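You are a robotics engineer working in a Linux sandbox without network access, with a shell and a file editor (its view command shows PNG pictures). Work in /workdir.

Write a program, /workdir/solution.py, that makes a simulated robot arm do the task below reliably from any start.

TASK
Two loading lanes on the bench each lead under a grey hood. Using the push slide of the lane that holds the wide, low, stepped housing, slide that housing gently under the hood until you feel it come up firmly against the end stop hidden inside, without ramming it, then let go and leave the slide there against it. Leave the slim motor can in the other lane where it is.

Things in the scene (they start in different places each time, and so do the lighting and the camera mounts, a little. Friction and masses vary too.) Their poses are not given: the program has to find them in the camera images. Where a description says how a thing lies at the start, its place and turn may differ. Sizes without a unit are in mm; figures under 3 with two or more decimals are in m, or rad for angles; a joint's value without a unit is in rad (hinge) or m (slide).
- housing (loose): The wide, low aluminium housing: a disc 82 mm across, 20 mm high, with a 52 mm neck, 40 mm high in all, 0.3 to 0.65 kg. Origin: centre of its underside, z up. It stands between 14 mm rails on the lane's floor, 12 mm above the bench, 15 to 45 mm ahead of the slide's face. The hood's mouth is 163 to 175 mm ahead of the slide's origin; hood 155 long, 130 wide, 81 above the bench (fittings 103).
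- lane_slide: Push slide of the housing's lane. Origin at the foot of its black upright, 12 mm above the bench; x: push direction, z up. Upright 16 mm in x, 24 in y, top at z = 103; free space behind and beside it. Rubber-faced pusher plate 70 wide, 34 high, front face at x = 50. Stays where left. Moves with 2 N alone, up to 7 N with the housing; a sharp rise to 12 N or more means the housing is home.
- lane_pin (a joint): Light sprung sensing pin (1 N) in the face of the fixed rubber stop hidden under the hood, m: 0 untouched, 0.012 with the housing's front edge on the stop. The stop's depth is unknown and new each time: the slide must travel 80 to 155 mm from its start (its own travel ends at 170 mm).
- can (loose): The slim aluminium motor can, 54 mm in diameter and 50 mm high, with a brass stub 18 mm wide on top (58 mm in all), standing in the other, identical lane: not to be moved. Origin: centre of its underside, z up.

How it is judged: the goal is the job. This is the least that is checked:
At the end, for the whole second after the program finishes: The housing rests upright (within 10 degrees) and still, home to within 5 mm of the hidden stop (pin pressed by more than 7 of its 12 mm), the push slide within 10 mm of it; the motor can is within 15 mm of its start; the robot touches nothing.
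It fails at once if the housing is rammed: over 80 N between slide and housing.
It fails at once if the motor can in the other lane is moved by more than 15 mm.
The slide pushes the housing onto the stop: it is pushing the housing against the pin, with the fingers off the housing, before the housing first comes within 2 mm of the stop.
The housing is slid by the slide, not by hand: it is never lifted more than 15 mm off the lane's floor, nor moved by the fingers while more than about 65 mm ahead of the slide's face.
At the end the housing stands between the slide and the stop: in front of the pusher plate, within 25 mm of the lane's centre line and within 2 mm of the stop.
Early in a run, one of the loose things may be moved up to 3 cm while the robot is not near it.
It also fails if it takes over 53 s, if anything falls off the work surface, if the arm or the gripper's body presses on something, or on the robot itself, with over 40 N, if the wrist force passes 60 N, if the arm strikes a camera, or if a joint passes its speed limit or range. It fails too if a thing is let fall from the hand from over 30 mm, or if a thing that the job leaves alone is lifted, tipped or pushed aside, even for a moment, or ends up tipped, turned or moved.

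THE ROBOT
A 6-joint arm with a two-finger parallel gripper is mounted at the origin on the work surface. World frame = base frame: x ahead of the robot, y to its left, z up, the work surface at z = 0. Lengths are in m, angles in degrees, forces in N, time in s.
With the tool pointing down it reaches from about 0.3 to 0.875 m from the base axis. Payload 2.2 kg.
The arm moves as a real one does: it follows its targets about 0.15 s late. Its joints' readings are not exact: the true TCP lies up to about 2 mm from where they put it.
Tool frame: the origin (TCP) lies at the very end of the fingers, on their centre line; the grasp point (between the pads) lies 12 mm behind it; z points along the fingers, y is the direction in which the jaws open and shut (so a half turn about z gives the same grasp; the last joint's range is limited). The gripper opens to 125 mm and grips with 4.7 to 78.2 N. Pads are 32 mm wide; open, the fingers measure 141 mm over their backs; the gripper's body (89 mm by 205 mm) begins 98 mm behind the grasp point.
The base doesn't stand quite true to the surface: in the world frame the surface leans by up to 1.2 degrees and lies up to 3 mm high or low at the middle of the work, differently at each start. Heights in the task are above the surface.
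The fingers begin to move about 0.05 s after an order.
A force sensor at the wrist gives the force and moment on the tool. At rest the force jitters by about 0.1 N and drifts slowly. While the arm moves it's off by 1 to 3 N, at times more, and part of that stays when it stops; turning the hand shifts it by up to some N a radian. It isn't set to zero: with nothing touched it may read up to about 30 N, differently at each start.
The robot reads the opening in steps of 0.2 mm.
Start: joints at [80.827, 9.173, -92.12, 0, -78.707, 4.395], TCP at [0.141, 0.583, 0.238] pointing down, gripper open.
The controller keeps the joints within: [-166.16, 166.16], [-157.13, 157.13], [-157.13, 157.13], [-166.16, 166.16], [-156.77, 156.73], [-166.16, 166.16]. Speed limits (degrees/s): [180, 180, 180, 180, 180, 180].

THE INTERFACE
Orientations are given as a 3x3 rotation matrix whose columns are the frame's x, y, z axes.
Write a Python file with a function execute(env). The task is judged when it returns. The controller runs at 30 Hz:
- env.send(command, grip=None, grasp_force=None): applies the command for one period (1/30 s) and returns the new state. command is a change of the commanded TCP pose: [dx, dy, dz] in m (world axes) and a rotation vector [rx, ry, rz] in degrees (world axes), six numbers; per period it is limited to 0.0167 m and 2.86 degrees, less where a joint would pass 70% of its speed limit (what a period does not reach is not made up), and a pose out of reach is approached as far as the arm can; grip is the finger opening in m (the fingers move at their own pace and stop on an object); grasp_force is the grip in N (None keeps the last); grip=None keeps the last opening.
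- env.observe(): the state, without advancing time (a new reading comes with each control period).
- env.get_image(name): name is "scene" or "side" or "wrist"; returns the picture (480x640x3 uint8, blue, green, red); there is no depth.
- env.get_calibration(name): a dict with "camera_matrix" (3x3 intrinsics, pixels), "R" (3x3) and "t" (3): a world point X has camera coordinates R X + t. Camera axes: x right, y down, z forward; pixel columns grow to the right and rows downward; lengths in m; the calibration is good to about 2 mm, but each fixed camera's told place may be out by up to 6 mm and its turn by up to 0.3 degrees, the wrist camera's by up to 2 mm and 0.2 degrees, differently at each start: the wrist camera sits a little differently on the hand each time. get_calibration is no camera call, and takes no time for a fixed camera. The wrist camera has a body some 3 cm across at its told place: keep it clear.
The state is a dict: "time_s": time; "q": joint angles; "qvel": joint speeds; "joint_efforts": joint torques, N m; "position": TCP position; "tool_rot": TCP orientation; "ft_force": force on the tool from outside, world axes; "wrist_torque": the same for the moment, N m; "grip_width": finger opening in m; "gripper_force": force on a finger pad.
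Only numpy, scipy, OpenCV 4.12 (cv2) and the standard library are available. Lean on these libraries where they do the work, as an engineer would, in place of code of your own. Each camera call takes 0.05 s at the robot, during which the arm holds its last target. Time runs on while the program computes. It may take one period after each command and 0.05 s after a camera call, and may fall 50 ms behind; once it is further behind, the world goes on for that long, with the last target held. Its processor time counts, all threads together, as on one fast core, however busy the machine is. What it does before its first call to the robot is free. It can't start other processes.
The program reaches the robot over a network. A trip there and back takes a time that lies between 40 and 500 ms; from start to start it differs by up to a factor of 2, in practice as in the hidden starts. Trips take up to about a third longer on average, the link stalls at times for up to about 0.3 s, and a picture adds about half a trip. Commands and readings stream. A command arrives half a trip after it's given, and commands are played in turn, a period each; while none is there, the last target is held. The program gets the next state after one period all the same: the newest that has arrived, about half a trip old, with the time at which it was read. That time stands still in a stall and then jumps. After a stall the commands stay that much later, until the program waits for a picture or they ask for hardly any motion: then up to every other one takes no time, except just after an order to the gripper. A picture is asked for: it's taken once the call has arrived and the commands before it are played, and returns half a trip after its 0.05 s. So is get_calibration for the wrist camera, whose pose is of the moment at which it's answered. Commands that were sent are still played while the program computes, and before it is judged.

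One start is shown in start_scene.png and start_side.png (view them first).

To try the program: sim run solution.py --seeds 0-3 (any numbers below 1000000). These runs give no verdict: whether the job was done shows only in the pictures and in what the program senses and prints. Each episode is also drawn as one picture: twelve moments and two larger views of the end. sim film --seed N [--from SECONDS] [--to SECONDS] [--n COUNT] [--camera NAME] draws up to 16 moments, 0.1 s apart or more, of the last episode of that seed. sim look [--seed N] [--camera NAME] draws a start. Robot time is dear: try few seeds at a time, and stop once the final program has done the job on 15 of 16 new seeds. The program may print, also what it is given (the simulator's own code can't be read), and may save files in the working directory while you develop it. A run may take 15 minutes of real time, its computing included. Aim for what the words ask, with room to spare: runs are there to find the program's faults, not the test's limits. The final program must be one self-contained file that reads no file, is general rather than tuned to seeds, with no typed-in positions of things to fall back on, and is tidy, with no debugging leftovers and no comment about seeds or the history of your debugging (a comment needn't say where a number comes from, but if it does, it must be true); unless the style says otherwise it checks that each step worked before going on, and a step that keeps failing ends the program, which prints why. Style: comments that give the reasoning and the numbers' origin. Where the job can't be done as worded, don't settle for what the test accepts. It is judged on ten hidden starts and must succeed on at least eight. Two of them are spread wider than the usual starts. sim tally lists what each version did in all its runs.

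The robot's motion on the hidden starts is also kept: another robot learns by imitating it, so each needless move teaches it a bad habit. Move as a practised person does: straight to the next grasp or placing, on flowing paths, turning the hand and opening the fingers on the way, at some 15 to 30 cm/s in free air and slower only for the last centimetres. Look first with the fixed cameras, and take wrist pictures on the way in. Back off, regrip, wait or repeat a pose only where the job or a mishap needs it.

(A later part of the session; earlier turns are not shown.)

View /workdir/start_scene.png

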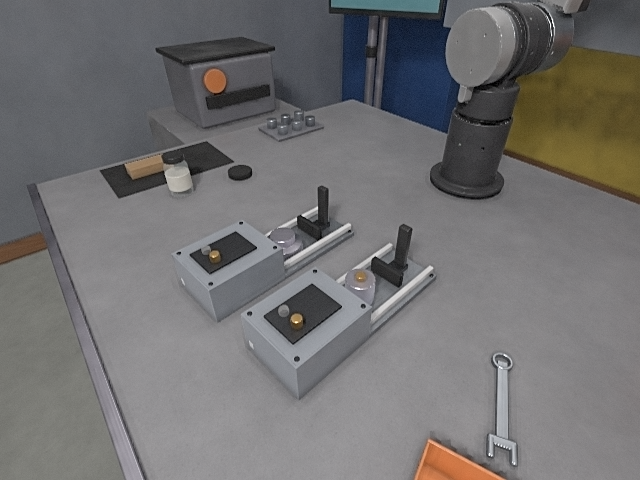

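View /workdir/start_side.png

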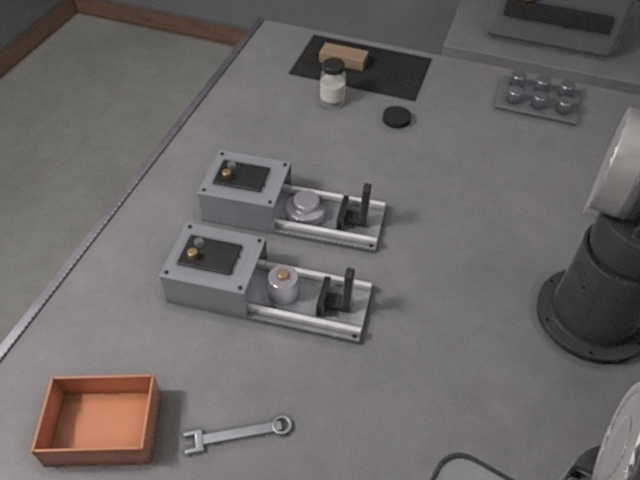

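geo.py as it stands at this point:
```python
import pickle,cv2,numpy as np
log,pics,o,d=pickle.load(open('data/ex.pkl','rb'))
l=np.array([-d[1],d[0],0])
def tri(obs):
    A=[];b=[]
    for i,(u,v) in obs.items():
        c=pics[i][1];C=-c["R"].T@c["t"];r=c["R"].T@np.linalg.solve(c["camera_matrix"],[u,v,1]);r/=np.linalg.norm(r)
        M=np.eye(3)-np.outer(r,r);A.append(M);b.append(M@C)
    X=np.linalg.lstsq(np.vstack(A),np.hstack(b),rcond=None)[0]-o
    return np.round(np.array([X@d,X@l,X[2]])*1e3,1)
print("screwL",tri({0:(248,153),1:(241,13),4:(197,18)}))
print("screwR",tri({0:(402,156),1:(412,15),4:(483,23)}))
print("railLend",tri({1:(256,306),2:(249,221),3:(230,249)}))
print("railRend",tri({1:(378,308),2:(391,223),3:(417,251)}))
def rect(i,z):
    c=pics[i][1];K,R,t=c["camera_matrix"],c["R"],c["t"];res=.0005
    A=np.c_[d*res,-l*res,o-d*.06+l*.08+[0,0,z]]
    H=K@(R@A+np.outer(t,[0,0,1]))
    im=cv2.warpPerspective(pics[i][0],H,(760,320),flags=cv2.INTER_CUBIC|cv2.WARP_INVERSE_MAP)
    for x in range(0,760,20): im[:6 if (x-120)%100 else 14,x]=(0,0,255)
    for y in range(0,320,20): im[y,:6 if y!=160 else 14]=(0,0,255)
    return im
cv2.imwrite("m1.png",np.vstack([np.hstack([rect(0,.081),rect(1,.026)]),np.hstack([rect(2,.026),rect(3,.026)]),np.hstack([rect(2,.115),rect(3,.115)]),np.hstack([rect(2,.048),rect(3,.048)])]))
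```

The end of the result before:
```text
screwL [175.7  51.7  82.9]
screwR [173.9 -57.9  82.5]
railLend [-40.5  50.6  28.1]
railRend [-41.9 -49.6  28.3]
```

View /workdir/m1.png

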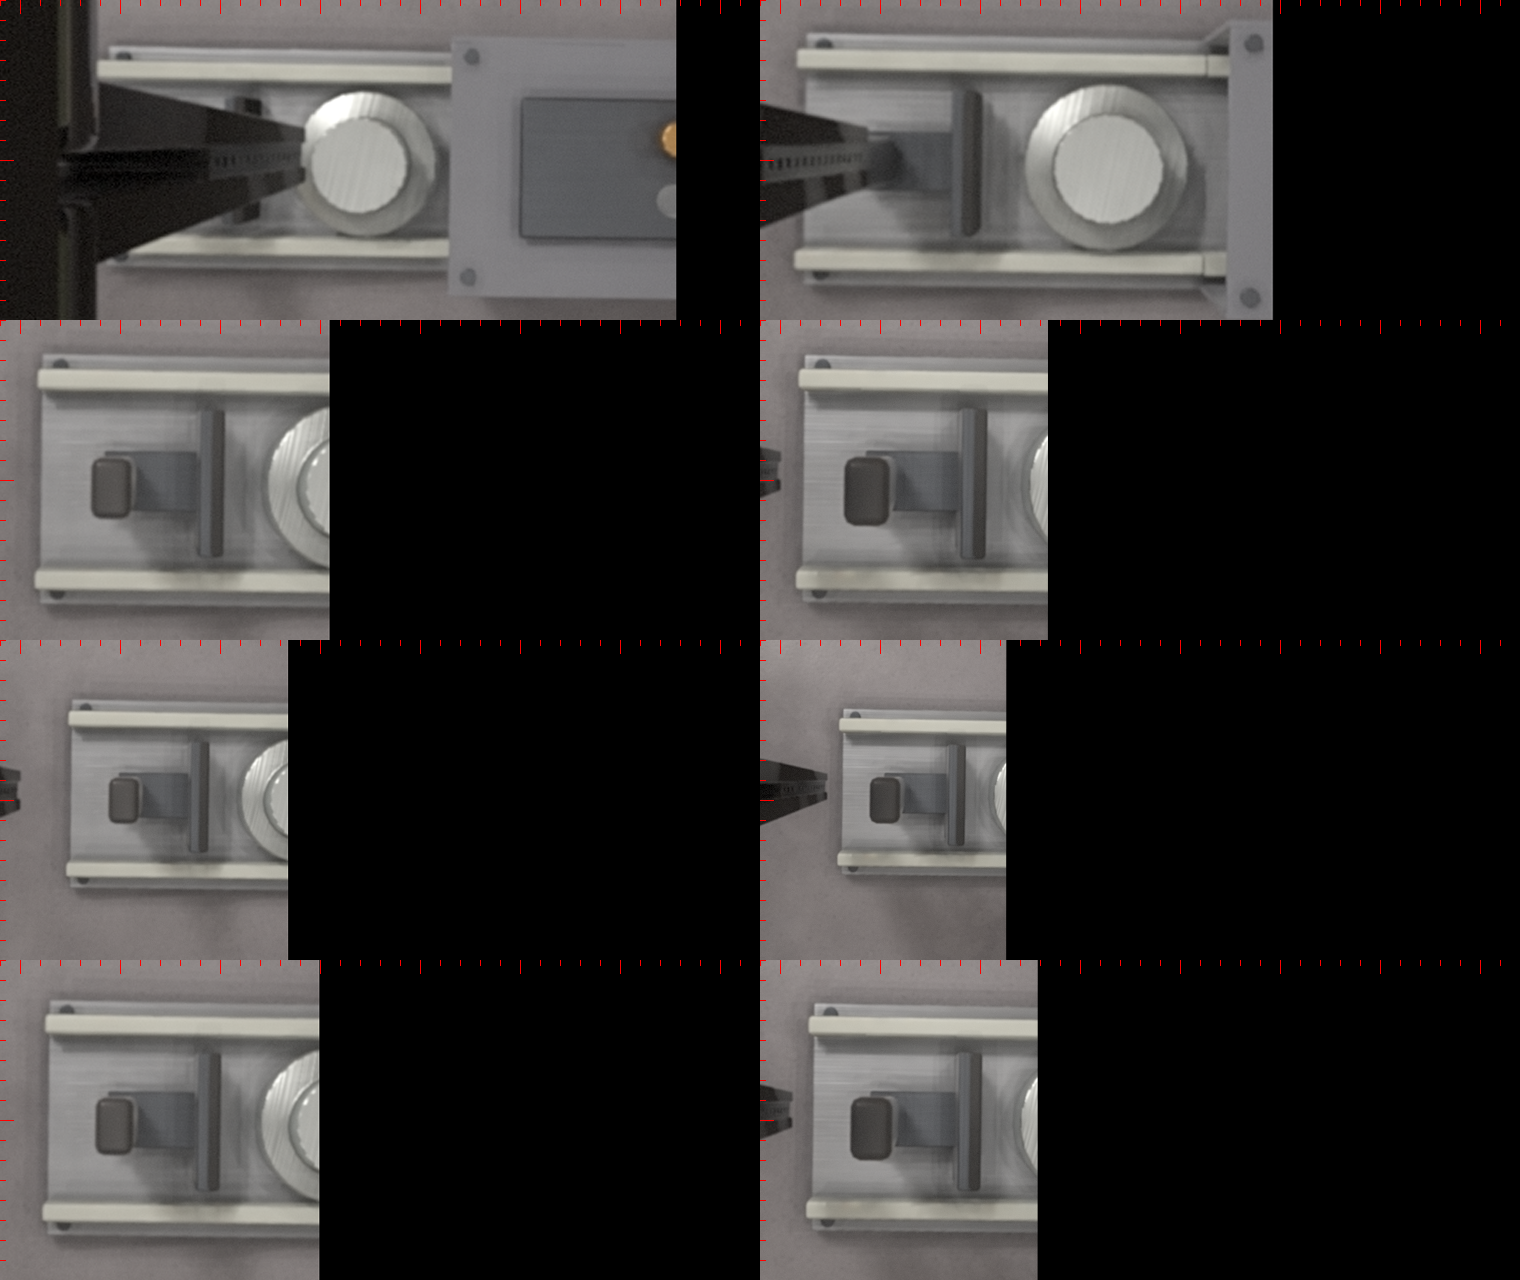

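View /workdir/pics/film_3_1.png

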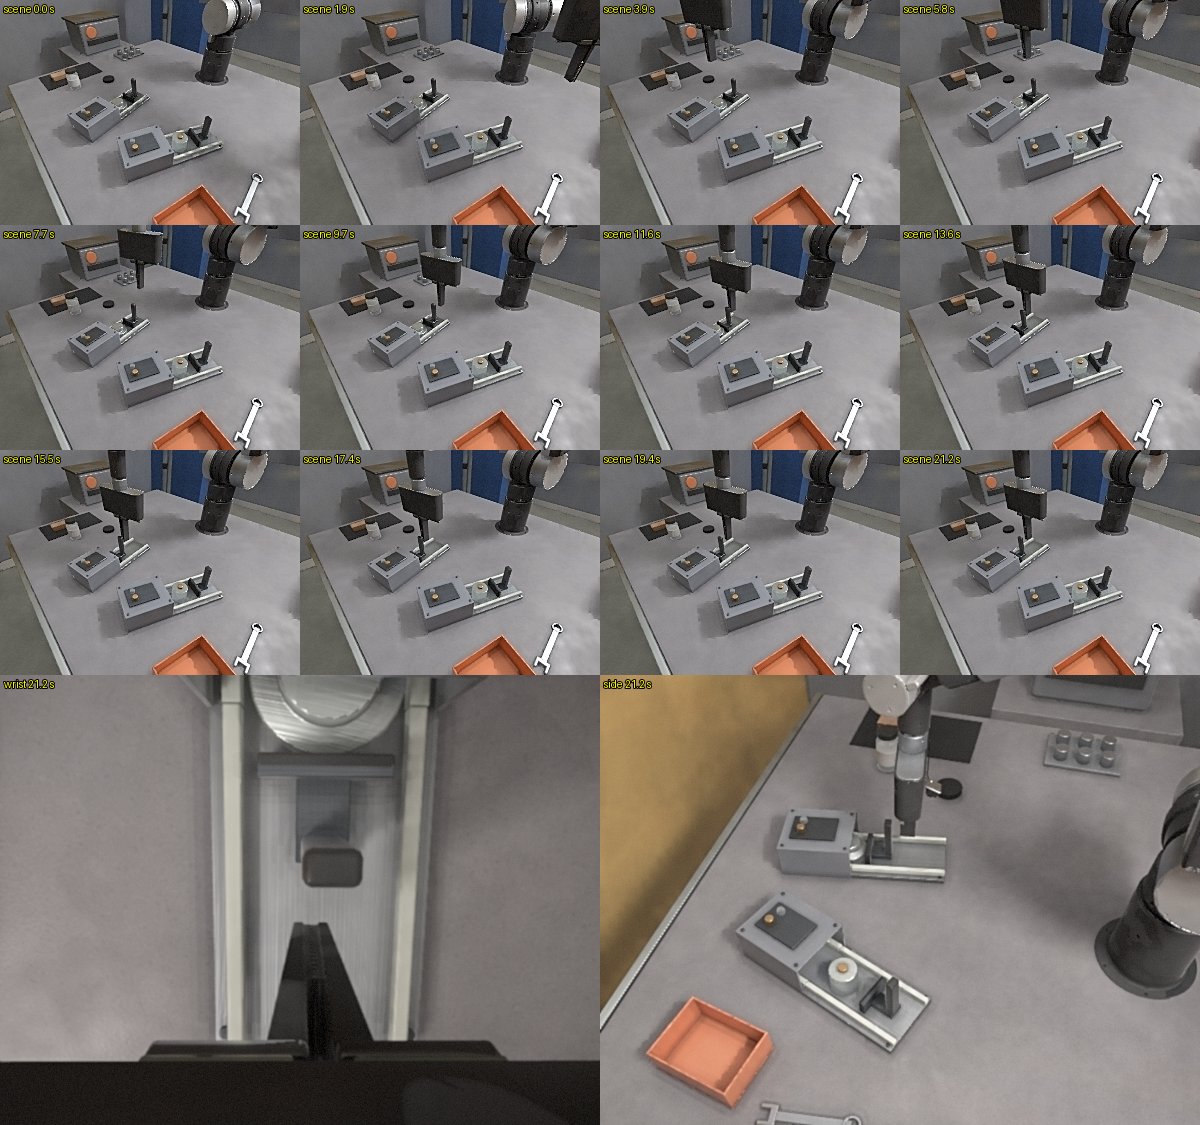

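```bash
cd /workdir; cat > solution.py <<'E'
"""Slide the stepped housing onto the hidden stop with its lane's push slide.

1. The fixed cameras find both hoods, and so both lanes. The lane that shows the
   can's brass stub is left alone.
2. The hand goes to a point above and behind the other lane's slide, closing its
   fingers on the way. A wrist picture there fixes the lane's line and the slide.
3. The closed fingers come down behind the upright and push it along the lane:
   steadily while the stop cannot yet be reached, then at a creep until it is felt.
   Pushing rather than gripping leaves the slide free across the lane, so a small
   error in heading cannot bind it, and drawing back cannot drag it off the stop.
4. The hand draws back and up; a wrist picture checks that the slide stayed.

Units are m, s, N and rad. A lane frame has x along the push and z up from the bench.
"""
from collections import deque, namedtuple

import cv2
import numpy as np
from scipy.spatial.transform import Rotation

DT = 1 / 30
TRIES = 3

# Geometry from the task's description.
HOOD_SIZE = (0.155, 0.130)
MOUTH_AHEAD = 0.169              # of the slide's origin: the middle of 163..175 mm
UPRIGHT_SIZE = (0.016, 0.024)
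UPRIGHT_TOP = 0.115              # 12 mm floor + 103 mm
RAIL_TOP = 0.026                 # 12 mm floor + 14 mm
STUB_TOP = 0.070                 # 12 mm floor + 58 mm can
STUB_RADIUS = 0.009
TRAVEL_MIN, TRAVEL_MAX = 0.080, 0.155
TCP_BEHIND = 0.024               # TCP to slide origin in contact: half a pad + half the upright

# Geometry measured in wrist pictures.
HOOD_TOP = 0.082                 # between the lid and the dark plate lying on it
PLATE_SIZE = (0.085, 0.070)      # centred on the lid
SCREW_AT, SCREW_SIZE = (0.0675, 0.055), (0.007, 0.007)
RAIL_Y, RAIL_WIDTH = 0.050, 0.010
PUSHER_X, PUSHER_SIZE, PUSHER_TOP = 0.044, (0.012, 0.070), 0.048

# Where the hand goes, in the slide's frame. From the viewpoint the wrist camera looks
# almost straight down on the upright, so an error in the bench's height hardly shifts
# it, and the fingertips pass 55 mm above either lane's upright on the way there.
VIEW_X, VIEW_Z = -0.058, 0.170
PUSH_Z = 0.080                   # 35 mm of finger on the upright, 30 mm above the pusher
FINGER_GAP = 0.002               # closed, but not squeezing each other
MIN_RADIUS = 0.32                # the arm reaches inward to about 0.3 m

FREE_SPEED = 0.28
DESCENT_SPEED = 0.16
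PUSH_SPEED = 0.05
ACCELERATION = 0.5
# Against the stop the arm yields by about 1.7 N/mm (measured). With the arm's lag and the
# slowest link (0.15 + 0.5 s), this creep adds some 17 N before a halt takes effect.
CREEP_SPEED = 0.015
# Sliding takes up to 7 N + 1 N for the pin, and the moving sensor is off by up to 3 N.
HOME_FORCE = 13.0
FORCE_LIMIT = 25.0               # halt whatever the cause, well under the wrist's 60 N
TRAVEL_SLACK = 0.008             # error of the wrist camera and the TCP, with room to spare
STAY_TOLERANCE = 0.004           # the wrist camera's error, and a little


class TaskError(Exception):
    """A step has failed for good."""


class Frame(namedtuple("Frame", "x y yaw")):
    """A pose on the bench."""

    @property
    def ahead(self):
        return np.array([np.cos(self.yaw), np.sin(self.yaw), 0.0])

    @property
    def left(self):
        return np.array([-np.sin(self.yaw), np.cos(self.yaw), 0.0])

    def point(self, x=0.0, y=0.0, z=0.0):
        return np.array([self.x, self.y, z]) + x * self.ahead + y * self.left

    def moved(self, x=0.0, y=0.0, turn=0.0):
        return Frame(*self.point(x, y)[:2], self.yaw + turn)

    def along(self, point):
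        return float((point - self.point()) @ self.ahead)

    def distance(self, other):
        return float(np.hypot(self.x - other.x, self.y - other.y))


# ------------------------------------------------------------------------- vision

class View:
    """A picture with its calibration."""

    def __init__(self, image, camera_matrix, R, t):
        self.colour = image.astype(np.float32)
        # In log brightness a contrast is the same in light and in shade.
        self.shade = np.log(cv2.cvtColor(self.colour, cv2.COLOR_BGR2GRAY) + 10)
        self.projection = np.asarray(camera_matrix) @ np.c_[R, t]

    def overhead(self, image, frame, z, half, pixel):
        """The plane at height z as seen from above, centred on the frame.

        Columns run along the frame's x, rows along its y; half is in pixels.
        """
        corner = frame.point(-half[0] * pixel, -half[1] * pixel, z)
        plane = np.vstack([np.c_[frame.ahead * pixel, frame.left * pixel, corner], [0, 0, 1]])
        return cv2.warpPerspective(
            image, self.projection @ plane, (2 * half[0] + 1, 2 * half[1] + 1),
            flags=cv2.INTER_LINEAR | cv2.WARP_INVERSE_MAP, borderMode=cv2.BORDER_REPLICATE)


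class Pattern:
    """A flat part at a known height: rectangles (x, y, size) on a plain ground."""

    def __init__(self, z, size, pixel, rectangles, x=0.0, bright=False):
        self.z, self.pixel, self.x = z, pixel, x
        self.half = np.round(np.array(size) / 2 / pixel).astype(int)
        xs, ys = (np.arange(-h, h + 1) * pixel for h in self.half)
        drawn = np.zeros((len(ys), len(xs)))
        for cx, cy, (length, width) in rectangles:
            drawn += np.outer(np.clip((width / 2 - abs(ys - cy)) / pixel + 0.5, 0, 1),
                              np.clip((length / 2 - abs(xs - cx)) / pixel + 0.5, 0, 1))
        self.template = (drawn if bright else -drawn).astype(np.float32)

    def scores(self, view, frame, reach):
        """Normalised correlation for each shift of the frame up to reach (x, y)."""
        half = self.half + np.round(np.array(reach) / self.pixel).astype(int)
        patch = view.overhead(view.shade, frame.moved(self.x), self.z, half, self.pixel)
        return cv2.matchTemplate(patch, self.template, cv2.TM_CCOEFF_NORMED)


def hood_pattern(pixel):
    """The lid, less a rim that could show what lies behind it, with plate and screws."""
    screws = [(i * SCREW_AT[0], j * SCREW_AT[1], SCREW_SIZE) for i in (-1, 1) for j in (-1, 1)]
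    return Pattern(HOOD_TOP, np.array(HOOD_SIZE) - 0.006, pixel, [(0, 0, PLATE_SIZE)] + screws)


HOOD_COARSE, HOOD_FINE = hood_pattern(0.005), hood_pattern(0.0015)
RAILS = Pattern(RAIL_TOP, (0.080, 0.124), 0.0005,
                [(0, side * RAIL_Y, (1.0, RAIL_WIDTH)) for side in (-1, 1)], x=0.015, bright=True)
UPRIGHT = Pattern(UPRIGHT_TOP, (0.026, 0.034), 0.0005, [(0, 0, UPRIGHT_SIZE)])
PUSHER = Pattern(PUSHER_TOP, (0.026, 0.078), 0.0005, [(0, 0, PUSHER_SIZE)], x=PUSHER_X)


def peak(scores, frame, pixel):
    """The best score of a map of shifts, and the frame shifted there."""
    _, best, _, (column, row) = cv2.minMaxLoc(scores)
    return best, frame.moved((column - scores.shape[1] // 2) * pixel,
                             (row - scores.shape[0] // 2) * pixel)


def fit(view, patterns, guess, reach, turns=(0.0,)):
    """The (score, frame) near the guess at which the patterns together match best."""
    results = []
    for turn in turns:
        frame = guess.moved(turn=turn)
        scores = np.mean([p.scores(view, frame, reach) for p in patterns], axis=0)
        results.append(peak(scores, frame, patterns[0].pixel))
    return max(results)


def hood_candidates(views):
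    """Rough poses of the most hood-like things anywhere in front of the robot."""
    found = []
    # A lane must lead away from the robot for its slide to be within reach.
    for yaw in np.radians(np.arange(-63, 64, 7)):
        frame = Frame(0.0, 0.0, yaw).moved(0.65)
        scores = np.mean([HOOD_COARSE.scores(v, frame, (0.35, 0.60)) for v in views], axis=0)
        for _ in range(3):
            found.append(peak(scores, frame, HOOD_COARSE.pixel))
            cv2.circle(scores, cv2.minMaxLoc(scores)[3], 16, -1, cv2.FILLED)   # 80 mm
    # The plate is nearly square, so a place is kept once more if its heading differs.
    kept = []
    for _, frame in sorted(found, reverse=True):
        if all(frame.distance(k) > 0.05 or abs(frame.yaw - k.yaw) > np.radians(50) for k in kept):
            kept.append(frame)
    return kept[:5]


Hood = namedtuple("Hood", "score frame sightings")


def find_hoods(views):
    """Up to two hoods, each with the pose it has in every view that shows it well."""
    hoods = []
    for guess in hood_candidates(views):
        fits = []
        for view in views:
            _, frame = fit(view, [HOOD_FINE], guess, (0.018, 0.018), np.radians(np.arange(-9, 10, 3)))
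            score, frame = fit(view, [HOOD_FINE], frame, (0.003, 0.003),
                               np.radians(np.arange(-2, 2.1, 0.5)))
            if score > 0.6:
                fits.append((score, view, frame))
        if fits:
            hoods.append(Hood(sum(f[0] for f in fits), Frame(*np.mean([f[2] for f in fits], axis=0)),
                              [f[1:] for f in fits]))
    kept = []
    for hood in sorted(hoods, key=lambda h: -h.score):
        if all(hood.frame.distance(k.frame) > 0.9 * HOOD_SIZE[1] for k in kept):
            kept.append(hood)
    return kept[:2]


def slide_start(hood_frame):
    return hood_frame.moved(-HOOD_SIZE[0] / 2 - MOUTH_AHEAD)


def brassiness(view, hood_frame):
    """How much yellower than its surround the yellowest stub-sized spot in the lane is.

    The surround cancels the light's tint and broad reflections in the aluminium. The
    search covers the lane from the pusher to the mouth, wherever the can may stand.
    """
    pixel = 0.0015
    patch = view.overhead(view.colour, slide_start(hood_frame).moved(0.115), STUB_TOP, (56, 38), pixel)
    blue, green, red = cv2.split(patch)
    yellow = ((red + green) / 2 - blue) / (red + green + blue + 60)
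    radius = STUB_RADIUS / pixel
    spots = cv2.GaussianBlur(yellow, (0, 0), radius / 2) - cv2.GaussianBlur(yellow, (0, 0), radius * 2)
    return float(spots[16:-16, 16:-16].max())


def find_housing_lane(env):
    """The rough start pose of the slide in the lane without the can."""
    for _ in range(TRIES):
        views = []
        for name in ("scene", "side"):
            calibration = env.get_calibration(name)
            views.append(View(env.get_image(name), calibration["camera_matrix"],
                              calibration["R"], calibration["t"]))
        hoods = find_hoods(views)
        if len(hoods) < 2:
            problem = f"found {len(hoods)} of the 2 hoods"
            continue
        # The hood may hide the stub from one camera, so the better view counts.
        brass = [max(brassiness(*sighting) for sighting in hood.sightings) for hood in hoods]
        if max(brass) > 0.03 and max(brass) > 1.5 * min(brass):
            return slide_start(hoods[int(np.argmin(brass))].frame)
        problem = f"cannot tell which lane holds the can (brass scores {np.round(brass, 3)})"
    raise TaskError(problem)


def locate_slide(arm, guess):
    """The slide's pose from the wrist camera: its line by the rails, its place by its parts."""
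    for _ in range(TRIES):
        view = arm.wrist_view()
        # The fixed cameras leave about 10 mm and 2 degrees of doubt; search twice that.
        _, rough = fit(view, [RAILS, UPRIGHT, PUSHER], guess, (0.020, 0.020))
        rail_score, line = fit(view, [RAILS], rough, (0.0, 0.004), np.radians(np.arange(-4, 4.1, 0.25)))
        slide_score, slide = fit(view, [UPRIGHT, PUSHER], line, (0.006, 0.002))
        if rail_score > 0.4 and slide_score > 0.35:
            return slide
    raise TaskError(f"the wrist camera does not find the slide "
                    f"(rails {rail_score:.2f}, slide {slide_score:.2f})")


# ------------------------------------------------------------------------- motion

def bezier(*controls):
    """Closely spaced points of the Bezier curve with these control points."""
    u = np.linspace(0, 1, 200)[:, None]
    points = list(controls)
    while len(points) > 1:
        points = [a + (b - a) * u for a, b in zip(points, points[1:])]
    return points[0]


def hand_rotation(frame):
    """Fingers down, jaws across the lane, wrist camera on the hood's side."""
    return Rotation.from_matrix(np.c_[frame.ahead, -frame.left, [0, 0, -1]])


class Arm:
    """Keeps track of the commanded pose, as the robot takes only changes of it."""

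    def __init__(self, env):
        self.env = env
        calibration = env.get_calibration("wrist")
        self.rest()
        # The camera's pose on the hand, kept so that a wrist picture costs only one trip.
        self.camera_matrix = calibration["camera_matrix"]
        self.camera_R = calibration["R"] @ self.state["tool_rot"]
        self.camera_t = calibration["R"] @ self.position + calibration["t"]

    def rest(self):
        """Standing free, the arm is at its target and the force it reads is its offset."""
        self.state = self.env.observe()
        self.position = np.array(self.state["position"])
        self.rotation = Rotation.from_matrix(self.state["tool_rot"])
        self.force_zero = np.array(self.state["ft_force"])

    @property
    def force(self):
        return self.state["ft_force"] - self.force_zero

    def step(self, position, rotation=None):
        rotation = self.rotation if rotation is None else rotation
        turn = (rotation * self.rotation.inv()).as_rotvec(degrees=True)
        self.state = self.env.send(np.r_[position - self.position, turn], grip=FINGER_GAP)
        self.position, self.rotation = position, rotation

    def hold(self, seconds):
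        """Keep the target until a reading comes that is this much newer."""
        until = self.state["time_s"] + seconds
        while self.state["time_s"] < until:
            self.step(self.position)

    def follow(self, points, speed, rotation=None, end_speed=0.0, turn_share=1.0, guard=None):
        """Run along the points, within the speed (one, or one for each point).

        The hand turns during the first turn_share of the way. Returns False, at once,
        if the force passes the guard.
        """
        gaps = np.linalg.norm(np.diff(points, axis=0), axis=1)
        way = np.r_[0, np.cumsum(gaps)]
        limit = np.broadcast_to(speed, way.shape).copy()
        limit[0], limit[-1] = 0.0, end_speed
        # No point is passed faster than braking for, or speeding up from, any other allows.
        speeds = np.sqrt(np.min(limit ** 2 + 2 * ACCELERATION * abs(way[:, None] - way), axis=1))
        times = np.r_[0, np.cumsum(2 * gaps / (speeds[1:] + speeds[:-1]))]
        start = self.rotation
        turn = np.zeros(3) if rotation is None else (rotation * start.inv()).as_rotvec()
        for time in np.linspace(0, times[-1], int(np.ceil(times[-1] / DT)) + 1)[1:]:
            done = np.interp(time, times, way)
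            position = np.array([np.interp(done, way, axis) for axis in points.T])
            share = min(done / (turn_share * way[-1]), 1.0)
            self.step(position, Rotation.from_rotvec(turn * share) * start)
            if guard is not None and np.linalg.norm(self.force) > guard:
                return False
        return True

    def wrist_view(self):
        """A wrist picture; the arm must be free and at the end of a move."""
        for _ in range(5):                     # the arm is 0.15 s behind its target
            self.step(self.position)
        image = self.env.get_image("wrist")
        self.rest()
        R = self.camera_R @ self.state["tool_rot"].T
        return View(image, self.camera_matrix, R, self.camera_t - R @ self.position)


def go_to_viewpoint(arm, slide):
    """Straight there, bowed outward only if the line would pass too near the base."""
    start, goal = arm.position, slide.point(VIEW_X, 0, VIEW_Z)
    middle = (start + goal) / 2
    outward = np.r_[middle[:2], 0] / np.hypot(*middle[:2])
    for bow in np.arange(0, 0.3, 0.01):
        path = bezier(start, middle + bow * outward, goal)
        if np.hypot(path[:, 0], path[:, 1]).min() >= min(MIN_RADIUS, np.hypot(*goal[:2]) - 0.002):
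            break
    if not arm.follow(path, FREE_SPEED, hand_rotation(slide), guard=FORCE_LIMIT):
        raise TaskError("the hand met something on the way to the lane")


def engage(arm, slide, travel):
    """Swing down behind the upright, now at this travel, and push on without a halt.

    Ends at creep speed short of the nearest possible stop. False if something is in the way.
    """
    contact = travel - TCP_BEHIND
    level = slide.point(contact - 0.010, 0, PUSH_Z)
    corner = slide.point(slide.along(arm.position), 0, PUSH_Z)
    swing = bezier(arm.position, corner + [0, 0, 0.02], corner, level)
    creep_from = max(TRAVEL_MIN - TRAVEL_SLACK - TCP_BEHIND, contact - 0.005)
    run = bezier(level, slide.point(creep_from, 0, PUSH_Z))[1:]
    speeds = np.r_[np.interp(swing[:, 2], [PUSH_Z, PUSH_Z + 0.03], [PUSH_SPEED, DESCENT_SPEED]),
                   np.full(len(run), PUSH_SPEED)]
    return arm.follow(np.vstack([swing, run]), speeds, hand_rotation(slide),
                      end_speed=CREEP_SPEED, turn_share=0.4, guard=FORCE_LIMIT)


def creep_to_stop(arm, slide):
    """Push on slowly until the slide stands firm; False if it never does.

    The stop shows twice: the force rises, and the TCP stands although its target goes on.
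    Asking for both keeps the sensor's error and the friction from passing for the stop.
    """
    # The target runs ahead of the TCP by the arm's lag and give, some 20 mm at the most.
    last_target = TRAVEL_MAX + TRAVEL_SLACK - TCP_BEHIND + 0.020
    readings = deque(maxlen=7)                 # (time, TCP along the lane) over some 0.2 s
    silent = 0
    while slide.along(arm.position) < last_target:
        # No advance while the link is stalled: it would be made blind.
        arm.step(arm.position + slide.ahead * (CREEP_SPEED * DT if silent < 3 else 0.0))
        if readings and arm.state["time_s"] == readings[-1][0]:
            silent += 1
            continue
        silent = 0
        readings.append((arm.state["time_s"], slide.along(arm.state["position"])))
        elapsed, advance = np.subtract(readings[-1], readings[0])
        standing = advance < 0.4 * CREEP_SPEED * elapsed
        if (standing and -arm.force @ slide.ahead > HOME_FORCE) or np.linalg.norm(arm.force) > FORCE_LIMIT:
            # Friction gives way once the target halts; the stop keeps the force up.
            arm.hold(0.3)
            if -arm.force @ slide.ahead > HOME_FORCE:
                return True
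            if np.linalg.norm(arm.force) > FORCE_LIMIT:
                return False
    return False


def withdraw(arm, slide, travel):
    """Back off along the lane until the fingers are clear, then curve up to the viewpoint."""
    corner = slide.point(travel + VIEW_X, 0, arm.position[2])
    path = bezier(arm.position, corner, corner, slide.point(travel + VIEW_X, 0, VIEW_Z))
    arm.follow(path, DESCENT_SPEED)


def seat_housing(arm, slide):
    """Push the slide home, let go and check; a push that did not seat it is repeated."""
    travel = 0.0
    for _ in range(TRIES):
        firm = engage(arm, slide, travel) and creep_to_stop(arm, slide)
        force = -arm.force @ slide.ahead
        felt = max(slide.along(arm.state["position"]) + TCP_BEHIND, travel)
        withdraw(arm, slide, felt)
        score, seen = fit(arm.wrist_view(), [UPRIGHT], slide.moved(felt), (0.015, 0.003))
        travel = slide.along(seen.point()) if score > 0.35 else felt
        if not firm:
            problem = f"no firm stop ahead of the slide was felt (at {felt * 1000:.0f} mm)"
        elif not TRAVEL_MIN - TRAVEL_SLACK < felt < TRAVEL_MAX + TRAVEL_SLACK:
            problem = f"the slide is blocked at {felt * 1000:.0f} mm, where the stop cannot be"
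        elif travel < felt - STAY_TOLERANCE:
            problem = f"the slide stands {(felt - travel) * 1000:.0f} mm short of where the stop was felt"
        else:
            check = f"seen left at {travel * 1000:.1f} mm" if score > 0.35 else "not seen afterwards"
            print(f"Housing home: {force:.1f} N at {felt * 1000:.1f} mm of travel; slide {check}.")
            return
        print(f"Not seated: {problem}.")
    raise TaskError(problem)


def execute(env):
    try:
        guess = find_housing_lane(env)
        arm = Arm(env)
        go_to_viewpoint(arm, guess)
        seat_housing(arm, locate_slide(arm, guess))
    except TaskError as error:
        print(f"Stopped: {error}.")
E
mkdir -p looks; time (for s in $(seq 100 139); do for c in side scene; do p=$(sim look --seed $s --camera $c | sed 's/picture: //'); mv $p looks/${s}_$c.png; done; done); ls looks | wc -l
```

```bash
cd /workdir; cat > t1.py <<'E'
import pickle,glob,time,cv2,numpy as np
from solution import *
cv2.setNumThreads(1)
ds=[pickle.load(open(f,"rb")) for f in sorted(glob.glob("data/g_*"))]
for d in ds:
    t=time.process_time()
    v=[View(d[n][0],**{k:d[n][1][k] for k in("camera_matrix","R","t")}) for n in("scene","side")]
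    hs=find_hoods(v)
    for h in hs: print(round(h.score,2),[np.round([f.x,f.y,np.degrees(f.yaw)],4) for _,f in h.sightings],[round(brassiness(*s),3) for s in h.sightings],slide_start(h.frame))
    print(time.process_time()-t)
log,pics,o,dd=pickle.load(open('data/ex.pkl','rb'))
class A:
    def wrist_view(s): return View(pics[s.i][0],**pics[s.i][1])
a=A();g=Frame(o[0]+.008,o[1]-.007,np.radians(13))
for a.i in(2,3):
    t=time.process_time();s=locate_slide(a,g);print(s,np.degrees(s.yaw),time.process_time()-t)
    print([fit(a.wrist_view(),[p],s,(.004,.004)) for p in(RAILS,UPRIGHT,PUSHER)])
felt=s.along(log[460][1]["position"])+.024
a.i=5;sc,f=fit(a.wrist_view(),[UPRIGHT],s.moved(felt),(.015,.003));print(felt,sc,s.along(f.point()))
rows=[]
for f in sorted(glob.glob("looks/*_side.png")):
    out=[];tiles=[]
    for n in("scene","side"):
        v=View(cv2.imread(f.replace("side",n)),**ds[0][n][1])
        hs=sorted(find_hoods([v]),key=lambda h:h.frame.y)
        out.append(" | ".join(f"{h.score:.2f} ({h.frame.x:.2f},{h.frame.y:5.2f},{np.degrees(h.frame.yaw):5.1f}) b={brassiness(*h.sightings[0]):.3f}" for h in hs))
    print(f[6:9],"  ||  ".join(out))
E
python3 t1.py
```

```text
80

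real	2m17.923s
user	0m4.103s
sys	0m1.284s
```

```text
1.52 [array([  0.683 ,   0.1748, -20.    ]), array([  0.6725,   0.1725, -20.5   ])] [0.095, 0.07] Frame(x=np.float64(0.44648248857760786), y=np.float64(0.258969012085375), yaw=np.float64(-0.3534291735288517))
1.49 [array([ 0.7242, -0.0875, 11.    ]), array([ 0.7144, -0.0924, 11.    ])] [0.015, 0.012] Frame(x=np.float64(0.4773347975588781), y=np.float64(-0.13699239169213684), yaw=np.float64(0.19198621771937624))
0.2792610200000001
1.59 [array([ 0.6735, -0.1356, -8.    ]), array([ 0.6722, -0.1232, -8.5   ])] [0.072, 0.061] Frame(x=np.float64(0.42891741330248817), y=np.float64(-0.09401990409343691), yaw=np.float64(-0.1439896632895322))
1.55 [array([  0.6444,   0.0927, -11.    ]), array([  0.6462,   0.1031, -11.    ])] [0.011, 0.005] Frame(x=np.float64(0.40331313441381644), y=np.float64(0.1449513856335663), yaw=np.float64(-0.19198621771937627))
0.30576274000000003
Frame(x=np.float64(0.47823538110711555), y=np.float64(-0.13778121915483643), yaw=np.float64(0.17453292519943298)) 10.000000000000002 0.12386209000000004
[(0.6195083260536194, Frame(x=np.float64(0.4821746121191644), y=np.float64(-0.13708662644416872), yaw=np.float64(0.17453292519943298))), (0.6560888290405273, Frame(x=np.float64(0.47922018886012774), y=np.float64(-0.1376075709771695), yaw=np.float64(0.17453292519943298))), (0.5387693643569946, Frame(x=np.float64(0.4779451660647711), y=np.float64(-0.1418940983445522), yaw=np.float64(0.17453292519943298)))]
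Frame(x=np.float64(0.4786969147011697), y=np.float64(-0.13767396247177796), yaw=np.float64(0.17453292519943298)) 10.000000000000002 0.10951649199999958
[(0.569317102432251, Frame(x=np.float64(0.48263614571321856), y=np.float64(-0.13697936976111025), yaw=np.float64(0.17453292519943298))), (0.7821634411811829, Frame(x=np.float64(0.4796817224541819), y=np.float64(-0.13750031429411103), yaw=np.float64(0.17453292519943298))), (0.5592264533042908, Frame(x=np.float64(0.47840669965882526), y=np.float64(-0.14178684166149372), yaw=np.float64(0.17453292519943298)))]
0.088462857404729 0.7560559511184692 0.08696285740472907
100 0.69 (0.56,-0.24, 46.0) b=0.001 | 0.76 (0.74,-0.13, -2.5) b=0.082  ||  0.82 (0.66,-0.17, -8.5) b=0.060 | 0.81 (0.58, 0.27,-13.5) b=0.004
101 0.65 (0.57,-0.26,-67.5) b=0.004 | 0.60 (0.51,-0.16, 46.0) b=0.003  ||  0.87 (0.64,-0.17,  5.0) b=0.003 | 0.85 (0.65, 0.11,-19.0) b=0.065
102 0.68 (0.70,-0.13, 10.0) b=0.075 | 0.73 (0.69, 0.22, -2.5) b=0.006  ||  0.78 (0.44,-0.33,-74.0) b=0.003 | 0.67 (0.72, 0.44, 21.0) b=0.042
103 0.71 (0.72,-0.10,  9.5) b=0.005 | 0.71 (0.71, 0.13, 19.0) b=0.094  ||  0.79 (0.69,-0.11,  5.0) b=0.005 | 0.76 (0.70, 0.12, 14.0) b=0.066
104 0.60 (0.71,-0.47,  2.5) b=0.001 | 0.64 (0.73, 0.46, 28.5) b=0.002  ||  0.82 (0.65,-0.12,  6.0) b=0.061 | 0.78 (0.65, 0.16, -9.0) b=0.003
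105 0.80 (0.52,-0.29, 39.0) b=0.001 | 0.74 (0.72, 0.13,  0.0) b=0.007  ||  0.82 (0.41,-0.31,-74.0) b=0.005 | 0.83 (0.68, 0.16,  1.0) b=0.006
106 0.71 (0.71,-0.19, -3.5) b=0.012 | 0.72 (0.71, 0.11,-16.5) b=0.101  ||  0.85 (0.71,-0.17,  0.0) b=0.009 | 0.89 (0.70, 0.11,-15.0) b=0.064
107 0.71 (0.57,-0.28, 32.0) b=0.001 | 0.74 (0.69,-0.21,  7.5) b=0.076  ||  0.81 (0.67,-0.22,  6.0) b=0.057 | 0.80 (0.69, 0.16,  5.0) b=0.005
108 0.82 (0.71,-0.21, 15.5) b=0.073 | 0.76 (0.72, 0.09, -0.5) b=0.006  ||  0.82 (0.65,-0.24, 14.0) b=0.060 | 0.85 (0.67, 0.08, -3.0) b=0.011
109 0.67 (0.66,-0.24,  0.0) b=0.003  ||  0.82 (0.56,-0.30, -5.5) b=0.004 | 0.80 (0.69, 0.17,-12.5) b=0.071
110 0.61 (0.58, 0.06,  0.5) b=0.001 | 0.66 (0.73, 0.19,  3.5) b=0.096  ||  0.75 (0.40,-0.34,-73.0) b=0.000 | 0.67 (0.59,-0.32,-73.5) b=0.000
111   ||  0.82 (0.65,-0.14, 24.0) b=0.060 | 0.78 (0.62, 0.22,  4.5) b=0.006
112 0.83 (0.68,-0.11,  1.0) b=0.073 | 0.81 (0.62, 0.25, -9.5) b=0.007  ||  0.80 (0.61,-0.17, -1.5) b=0.059 | 0.83 (0.58, 0.23,-13.0) b=0.005
113 0.79 (0.75,-0.11, -2.0) b=0.081 | 0.65 (0.69, 0.17,  4.5) b=0.006  ||  0.79 (0.47,-0.33,-74.0) b=0.002 | 0.81 (0.70,-0.15, -2.0) b=0.061
114 0.81 (0.62,-0.22,  3.5) b=0.005 | 0.80 (0.70, 0.14, -3.0) b=0.094  ||  0.79 (0.39,-0.35,-74.0) b=0.003 | 0.79 (0.66, 0.09, -6.0) b=0.066
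115 0.81 (0.63,-0.21,  8.5) b=0.004 | 0.78 (0.71, 0.17,  3.0) b=0.089  ||  0.83 (0.55,-0.24,  4.0) b=0.004 | 0.81 (0.69, 0.16, -2.0) b=0.066
116 0.70 (0.56,-0.34, 32.5) b=0.001 | 0.67 (0.71,-0.17, -2.0) b=0.077  ||  0.83 (0.67,-0.17, -8.0) b=0.056 | 0.82 (0.64, 0.16,  9.5) b=0.006
117 0.81 (0.72,-0.21,-11.5) b=0.067 | 0.79 (0.64, 0.24, -2.5) b=0.005  ||  0.66 (0.67,-0.21,-12.5) b=0.057 | 0.66 (0.75, 0.43, 15.5) b=0.047
118 0.76 (0.68,-0.23, -4.5) b=0.009 | 0.70 (0.71, 0.25, 25.0) b=0.090  ||  0.84 (0.60,-0.24, -7.5) b=0.006 | 0.83 (0.70, 0.25, 19.5) b=0.067
119 0.78 (0.73,-0.24,-22.5) b=0.076 | 0.64 (0.79, 0.21, -6.0) b=0.008  ||  0.85 (0.62,-0.29,-25.5) b=0.058 | 0.77 (0.68, 0.08, -9.0) b=0.004
120 0.63 (0.74,-0.27, -5.5) b=0.006 | 0.72 (0.72,-0.12, 10.5) b=0.079  ||  0.71 (0.44,-0.34,  0.0) b=0.000 | 0.81 (0.63,-0.13,  6.0) b=0.050
121 0.75 (0.77,-0.12, -7.5) b=0.079 | 0.82 (0.72, 0.22,  2.5) b=0.006  ||  0.78 (0.70,-0.13,-10.0) b=0.056 | 0.86 (0.69, 0.23,  0.0) b=0.005
122 0.82 (0.77,-0.11, -6.0) b=0.085 | 0.82 (0.73, 0.15, -2.5) b=0.008  ||  0.85 (0.67,-0.20,-13.0) b=0.060 | 0.84 (0.66, 0.08, -9.5) b=0.008
123 0.80 (0.71,-0.20, -4.0) b=0.005 | 0.80 (0.73, 0.16, -1.5) b=0.098  ||  0.82 (0.64,-0.26, -6.0) b=0.007 | 0.86 (0.70, 0.15, -3.5) b=0.071
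124   ||  0.79 (0.70,-0.03,  4.0) b=0.005 | 0.73 (0.64, 0.19, -8.5) b=0.069
125 0.71 (0.64,-0.27,-74.0) b=0.068 | 0.75 (0.75,-0.10,  0.5) b=0.068  ||  0.84 (0.67,-0.11, -7.0) b=0.058 | 0.84 (0.64, 0.07, -9.0) b=0.003
126 0.81 (0.71,-0.21,  7.0) b=0.066 | 0.78 (0.68, 0.15, 11.5) b=0.006  ||  0.84 (0.65,-0.22,  6.0) b=0.059 | 0.79 (0.64, 0.15, 10.0) b=0.007
127 0.81 (0.66,-0.15, -3.5) b=0.063 | 0.80 (0.70, 0.10,  8.5) b=0.004  ||  0.83 (0.43,-0.36,-67.0) b=0.002 | 0.81 (0.64,-0.19, -2.0) b=0.059
128 0.69 (0.50,-0.25, 37.0) b=0.000 | 0.74 (0.72,-0.10, -5.0) b=0.006  ||  0.82 (0.71,-0.10, -0.5) b=0.004 | 0.80 (0.72, 0.18,  3.0) b=0.071
129 0.66 (0.58,-0.24, 38.5) b=0.001 | 0.73 (0.77,-0.07, 11.0) b=0.007  ||  0.82 (0.38,-0.31,-74.0) b=0.001 | 0.83 (0.69,-0.12,  8.0) b=0.005
130 0.81 (0.68,-0.17,  1.0) b=0.006 | 0.78 (0.74, 0.14,  5.0) b=0.078  ||  0.82 (0.57,-0.22, -5.0) b=0.008 | 0.83 (0.68, 0.10,  0.0) b=0.066
131 0.65 (0.59,-0.22, 31.0) b=0.001 | 0.76 (0.70,-0.07, -3.0) b=0.084  ||  0.80 (0.40,-0.32,-74.0) b=0.003 | 0.80 (0.62,-0.14,-10.5) b=0.063
132 0.80 (0.71,-0.12, 10.5) b=0.004 | 0.74 (0.69, 0.19, 12.0) b=0.097  ||  0.83 (0.41,-0.34,-70.0) b=0.001 | 0.81 (0.68, 0.16,  8.0) b=0.065
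133 0.74 (0.68,-0.12, 24.5) b=0.075 | 0.70 (0.68, 0.13,  3.5) b=0.005  ||  0.81 (0.63,-0.12, 22.5) b=0.056 | 0.82 (0.64, 0.13,  0.0) b=0.004
134 0.66 (0.57,-0.31, 39.0) b=0.003 | 0.64 (0.56,-0.17,  9.0) b=0.001  ||  0.79 (0.35,-0.36,-62.5) b=0.000 | 0.73 (0.74, 0.13,  3.5) b=0.064
135 0.76 (0.67,-0.13, 13.0) b=0.069 | 0.69 (0.70, 0.06, 11.0) b=0.005  ||  0.76 (0.60,-0.18, 10.5) b=0.061 | 0.78 (0.64, 0.03,  8.0) b=0.006
136 0.74 (0.71,-0.10, 11.5) b=0.075 | 0.70 (0.71, 0.06,  0.0) b=0.004  ||  0.83 (0.44,-0.38,-74.0) b=0.002 | 0.76 (0.67,-0.01, -5.5) b=0.003
137 0.70 (0.75,-0.16,  9.5) b=0.078 | 0.72 (0.71, 0.04,  5.5) b=0.004  ||  0.83 (0.69,-0.18,  5.5) b=0.050 | 0.85 (0.68, 0.02,  1.0) b=0.002
138 0.79 (0.74,-0.15,  3.5) b=0.089 | 0.79 (0.67, 0.29, 12.0) b=0.006  ||  0.85 (0.43,-0.36,-74.0) b=0.002 | 0.82 (0.67, 0.26,  7.5) b=0.006
139 0.78 (0.74,-0.22,-11.0) b=0.081 | 0.77 (0.63, 0.20, -8.5) b=0.008  ||  0.85 (0.69,-0.21,-12.0) b=0.060 | 0.84 (0.61, 0.21,-10.0) b=0.008
```

```bash
cd /workdir; python3 -c "
import cv2,numpy as np
n=['101_scene','104_scene','111_scene','124_scene','134_scene','110_scene','102_side','110_side','117_side','134_side','136_side','138_side']
a=[cv2.resize(cv2.imread(f'looks/{i}.png')[60:420,100:500],None,fx=1.25,fy=1.25,interpolation=cv2.INTER_CUBIC) for i in n]
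cv2.imwrite('m1.png',np.vstack([np.hstack(a[i:i+4]) for i in (0,4,8)]))"
```

View /workdir/m1.png

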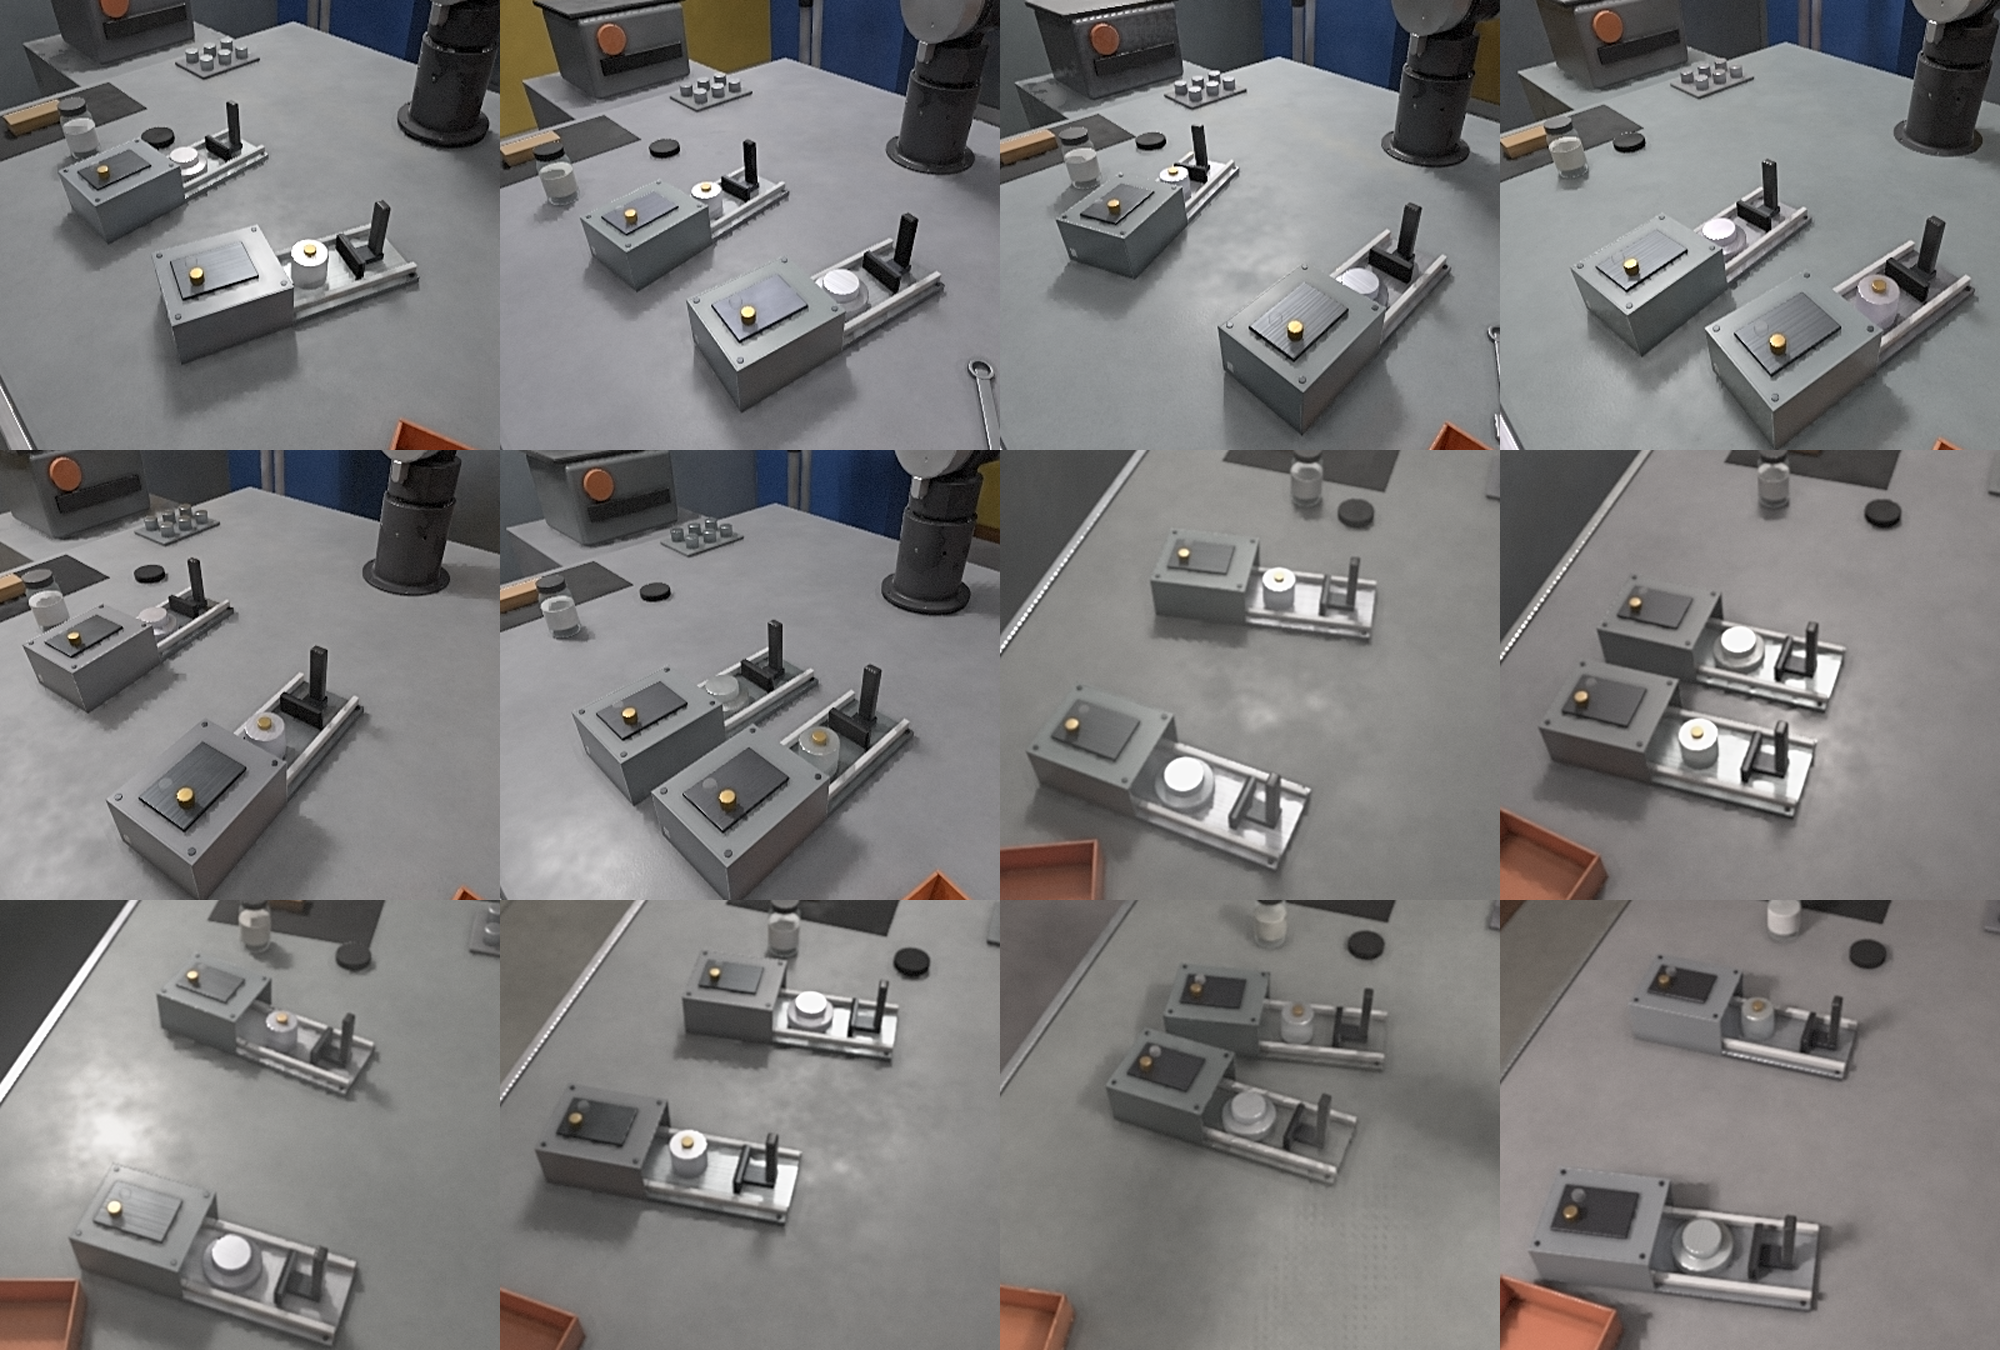

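```bash
cd /workdir; cat > geo2.py <<'E'
import pickle,glob,cv2,numpy as np
from solution import *
ds=[pickle.load(open(f,"rb")) for f in sorted(glob.glob("data/g_*"))]
rows=[]
for d in ds:
    v=[View(d[n][0],**d[n][1]) for n in("scene","side")]
    r=[]
    for h in find_hoods(v):
        for vi,f in h.sightings:
            p=vi.overhead(vi.colour,f,.097,(100,80),.001)
            b,g,rr=cv2.split(p);y=cv2.GaussianBlur((np.minimum(rr,g)-b)/(rr+g+b+60),(0,0),4)
            print(np.array(cv2.minMaxLoc(y)[3])-[100,80],y.max())
E
python3 geo2.py
```

```text
[33 20] 0.097716995
[32 16] 0.064864986
[35 20] 0.09987132
[30 21] 0.061574433
[34 19] 0.08179472
[28 21] 0.066943295
[33 14] 0.085942216
[33 14] 0.066549145
```

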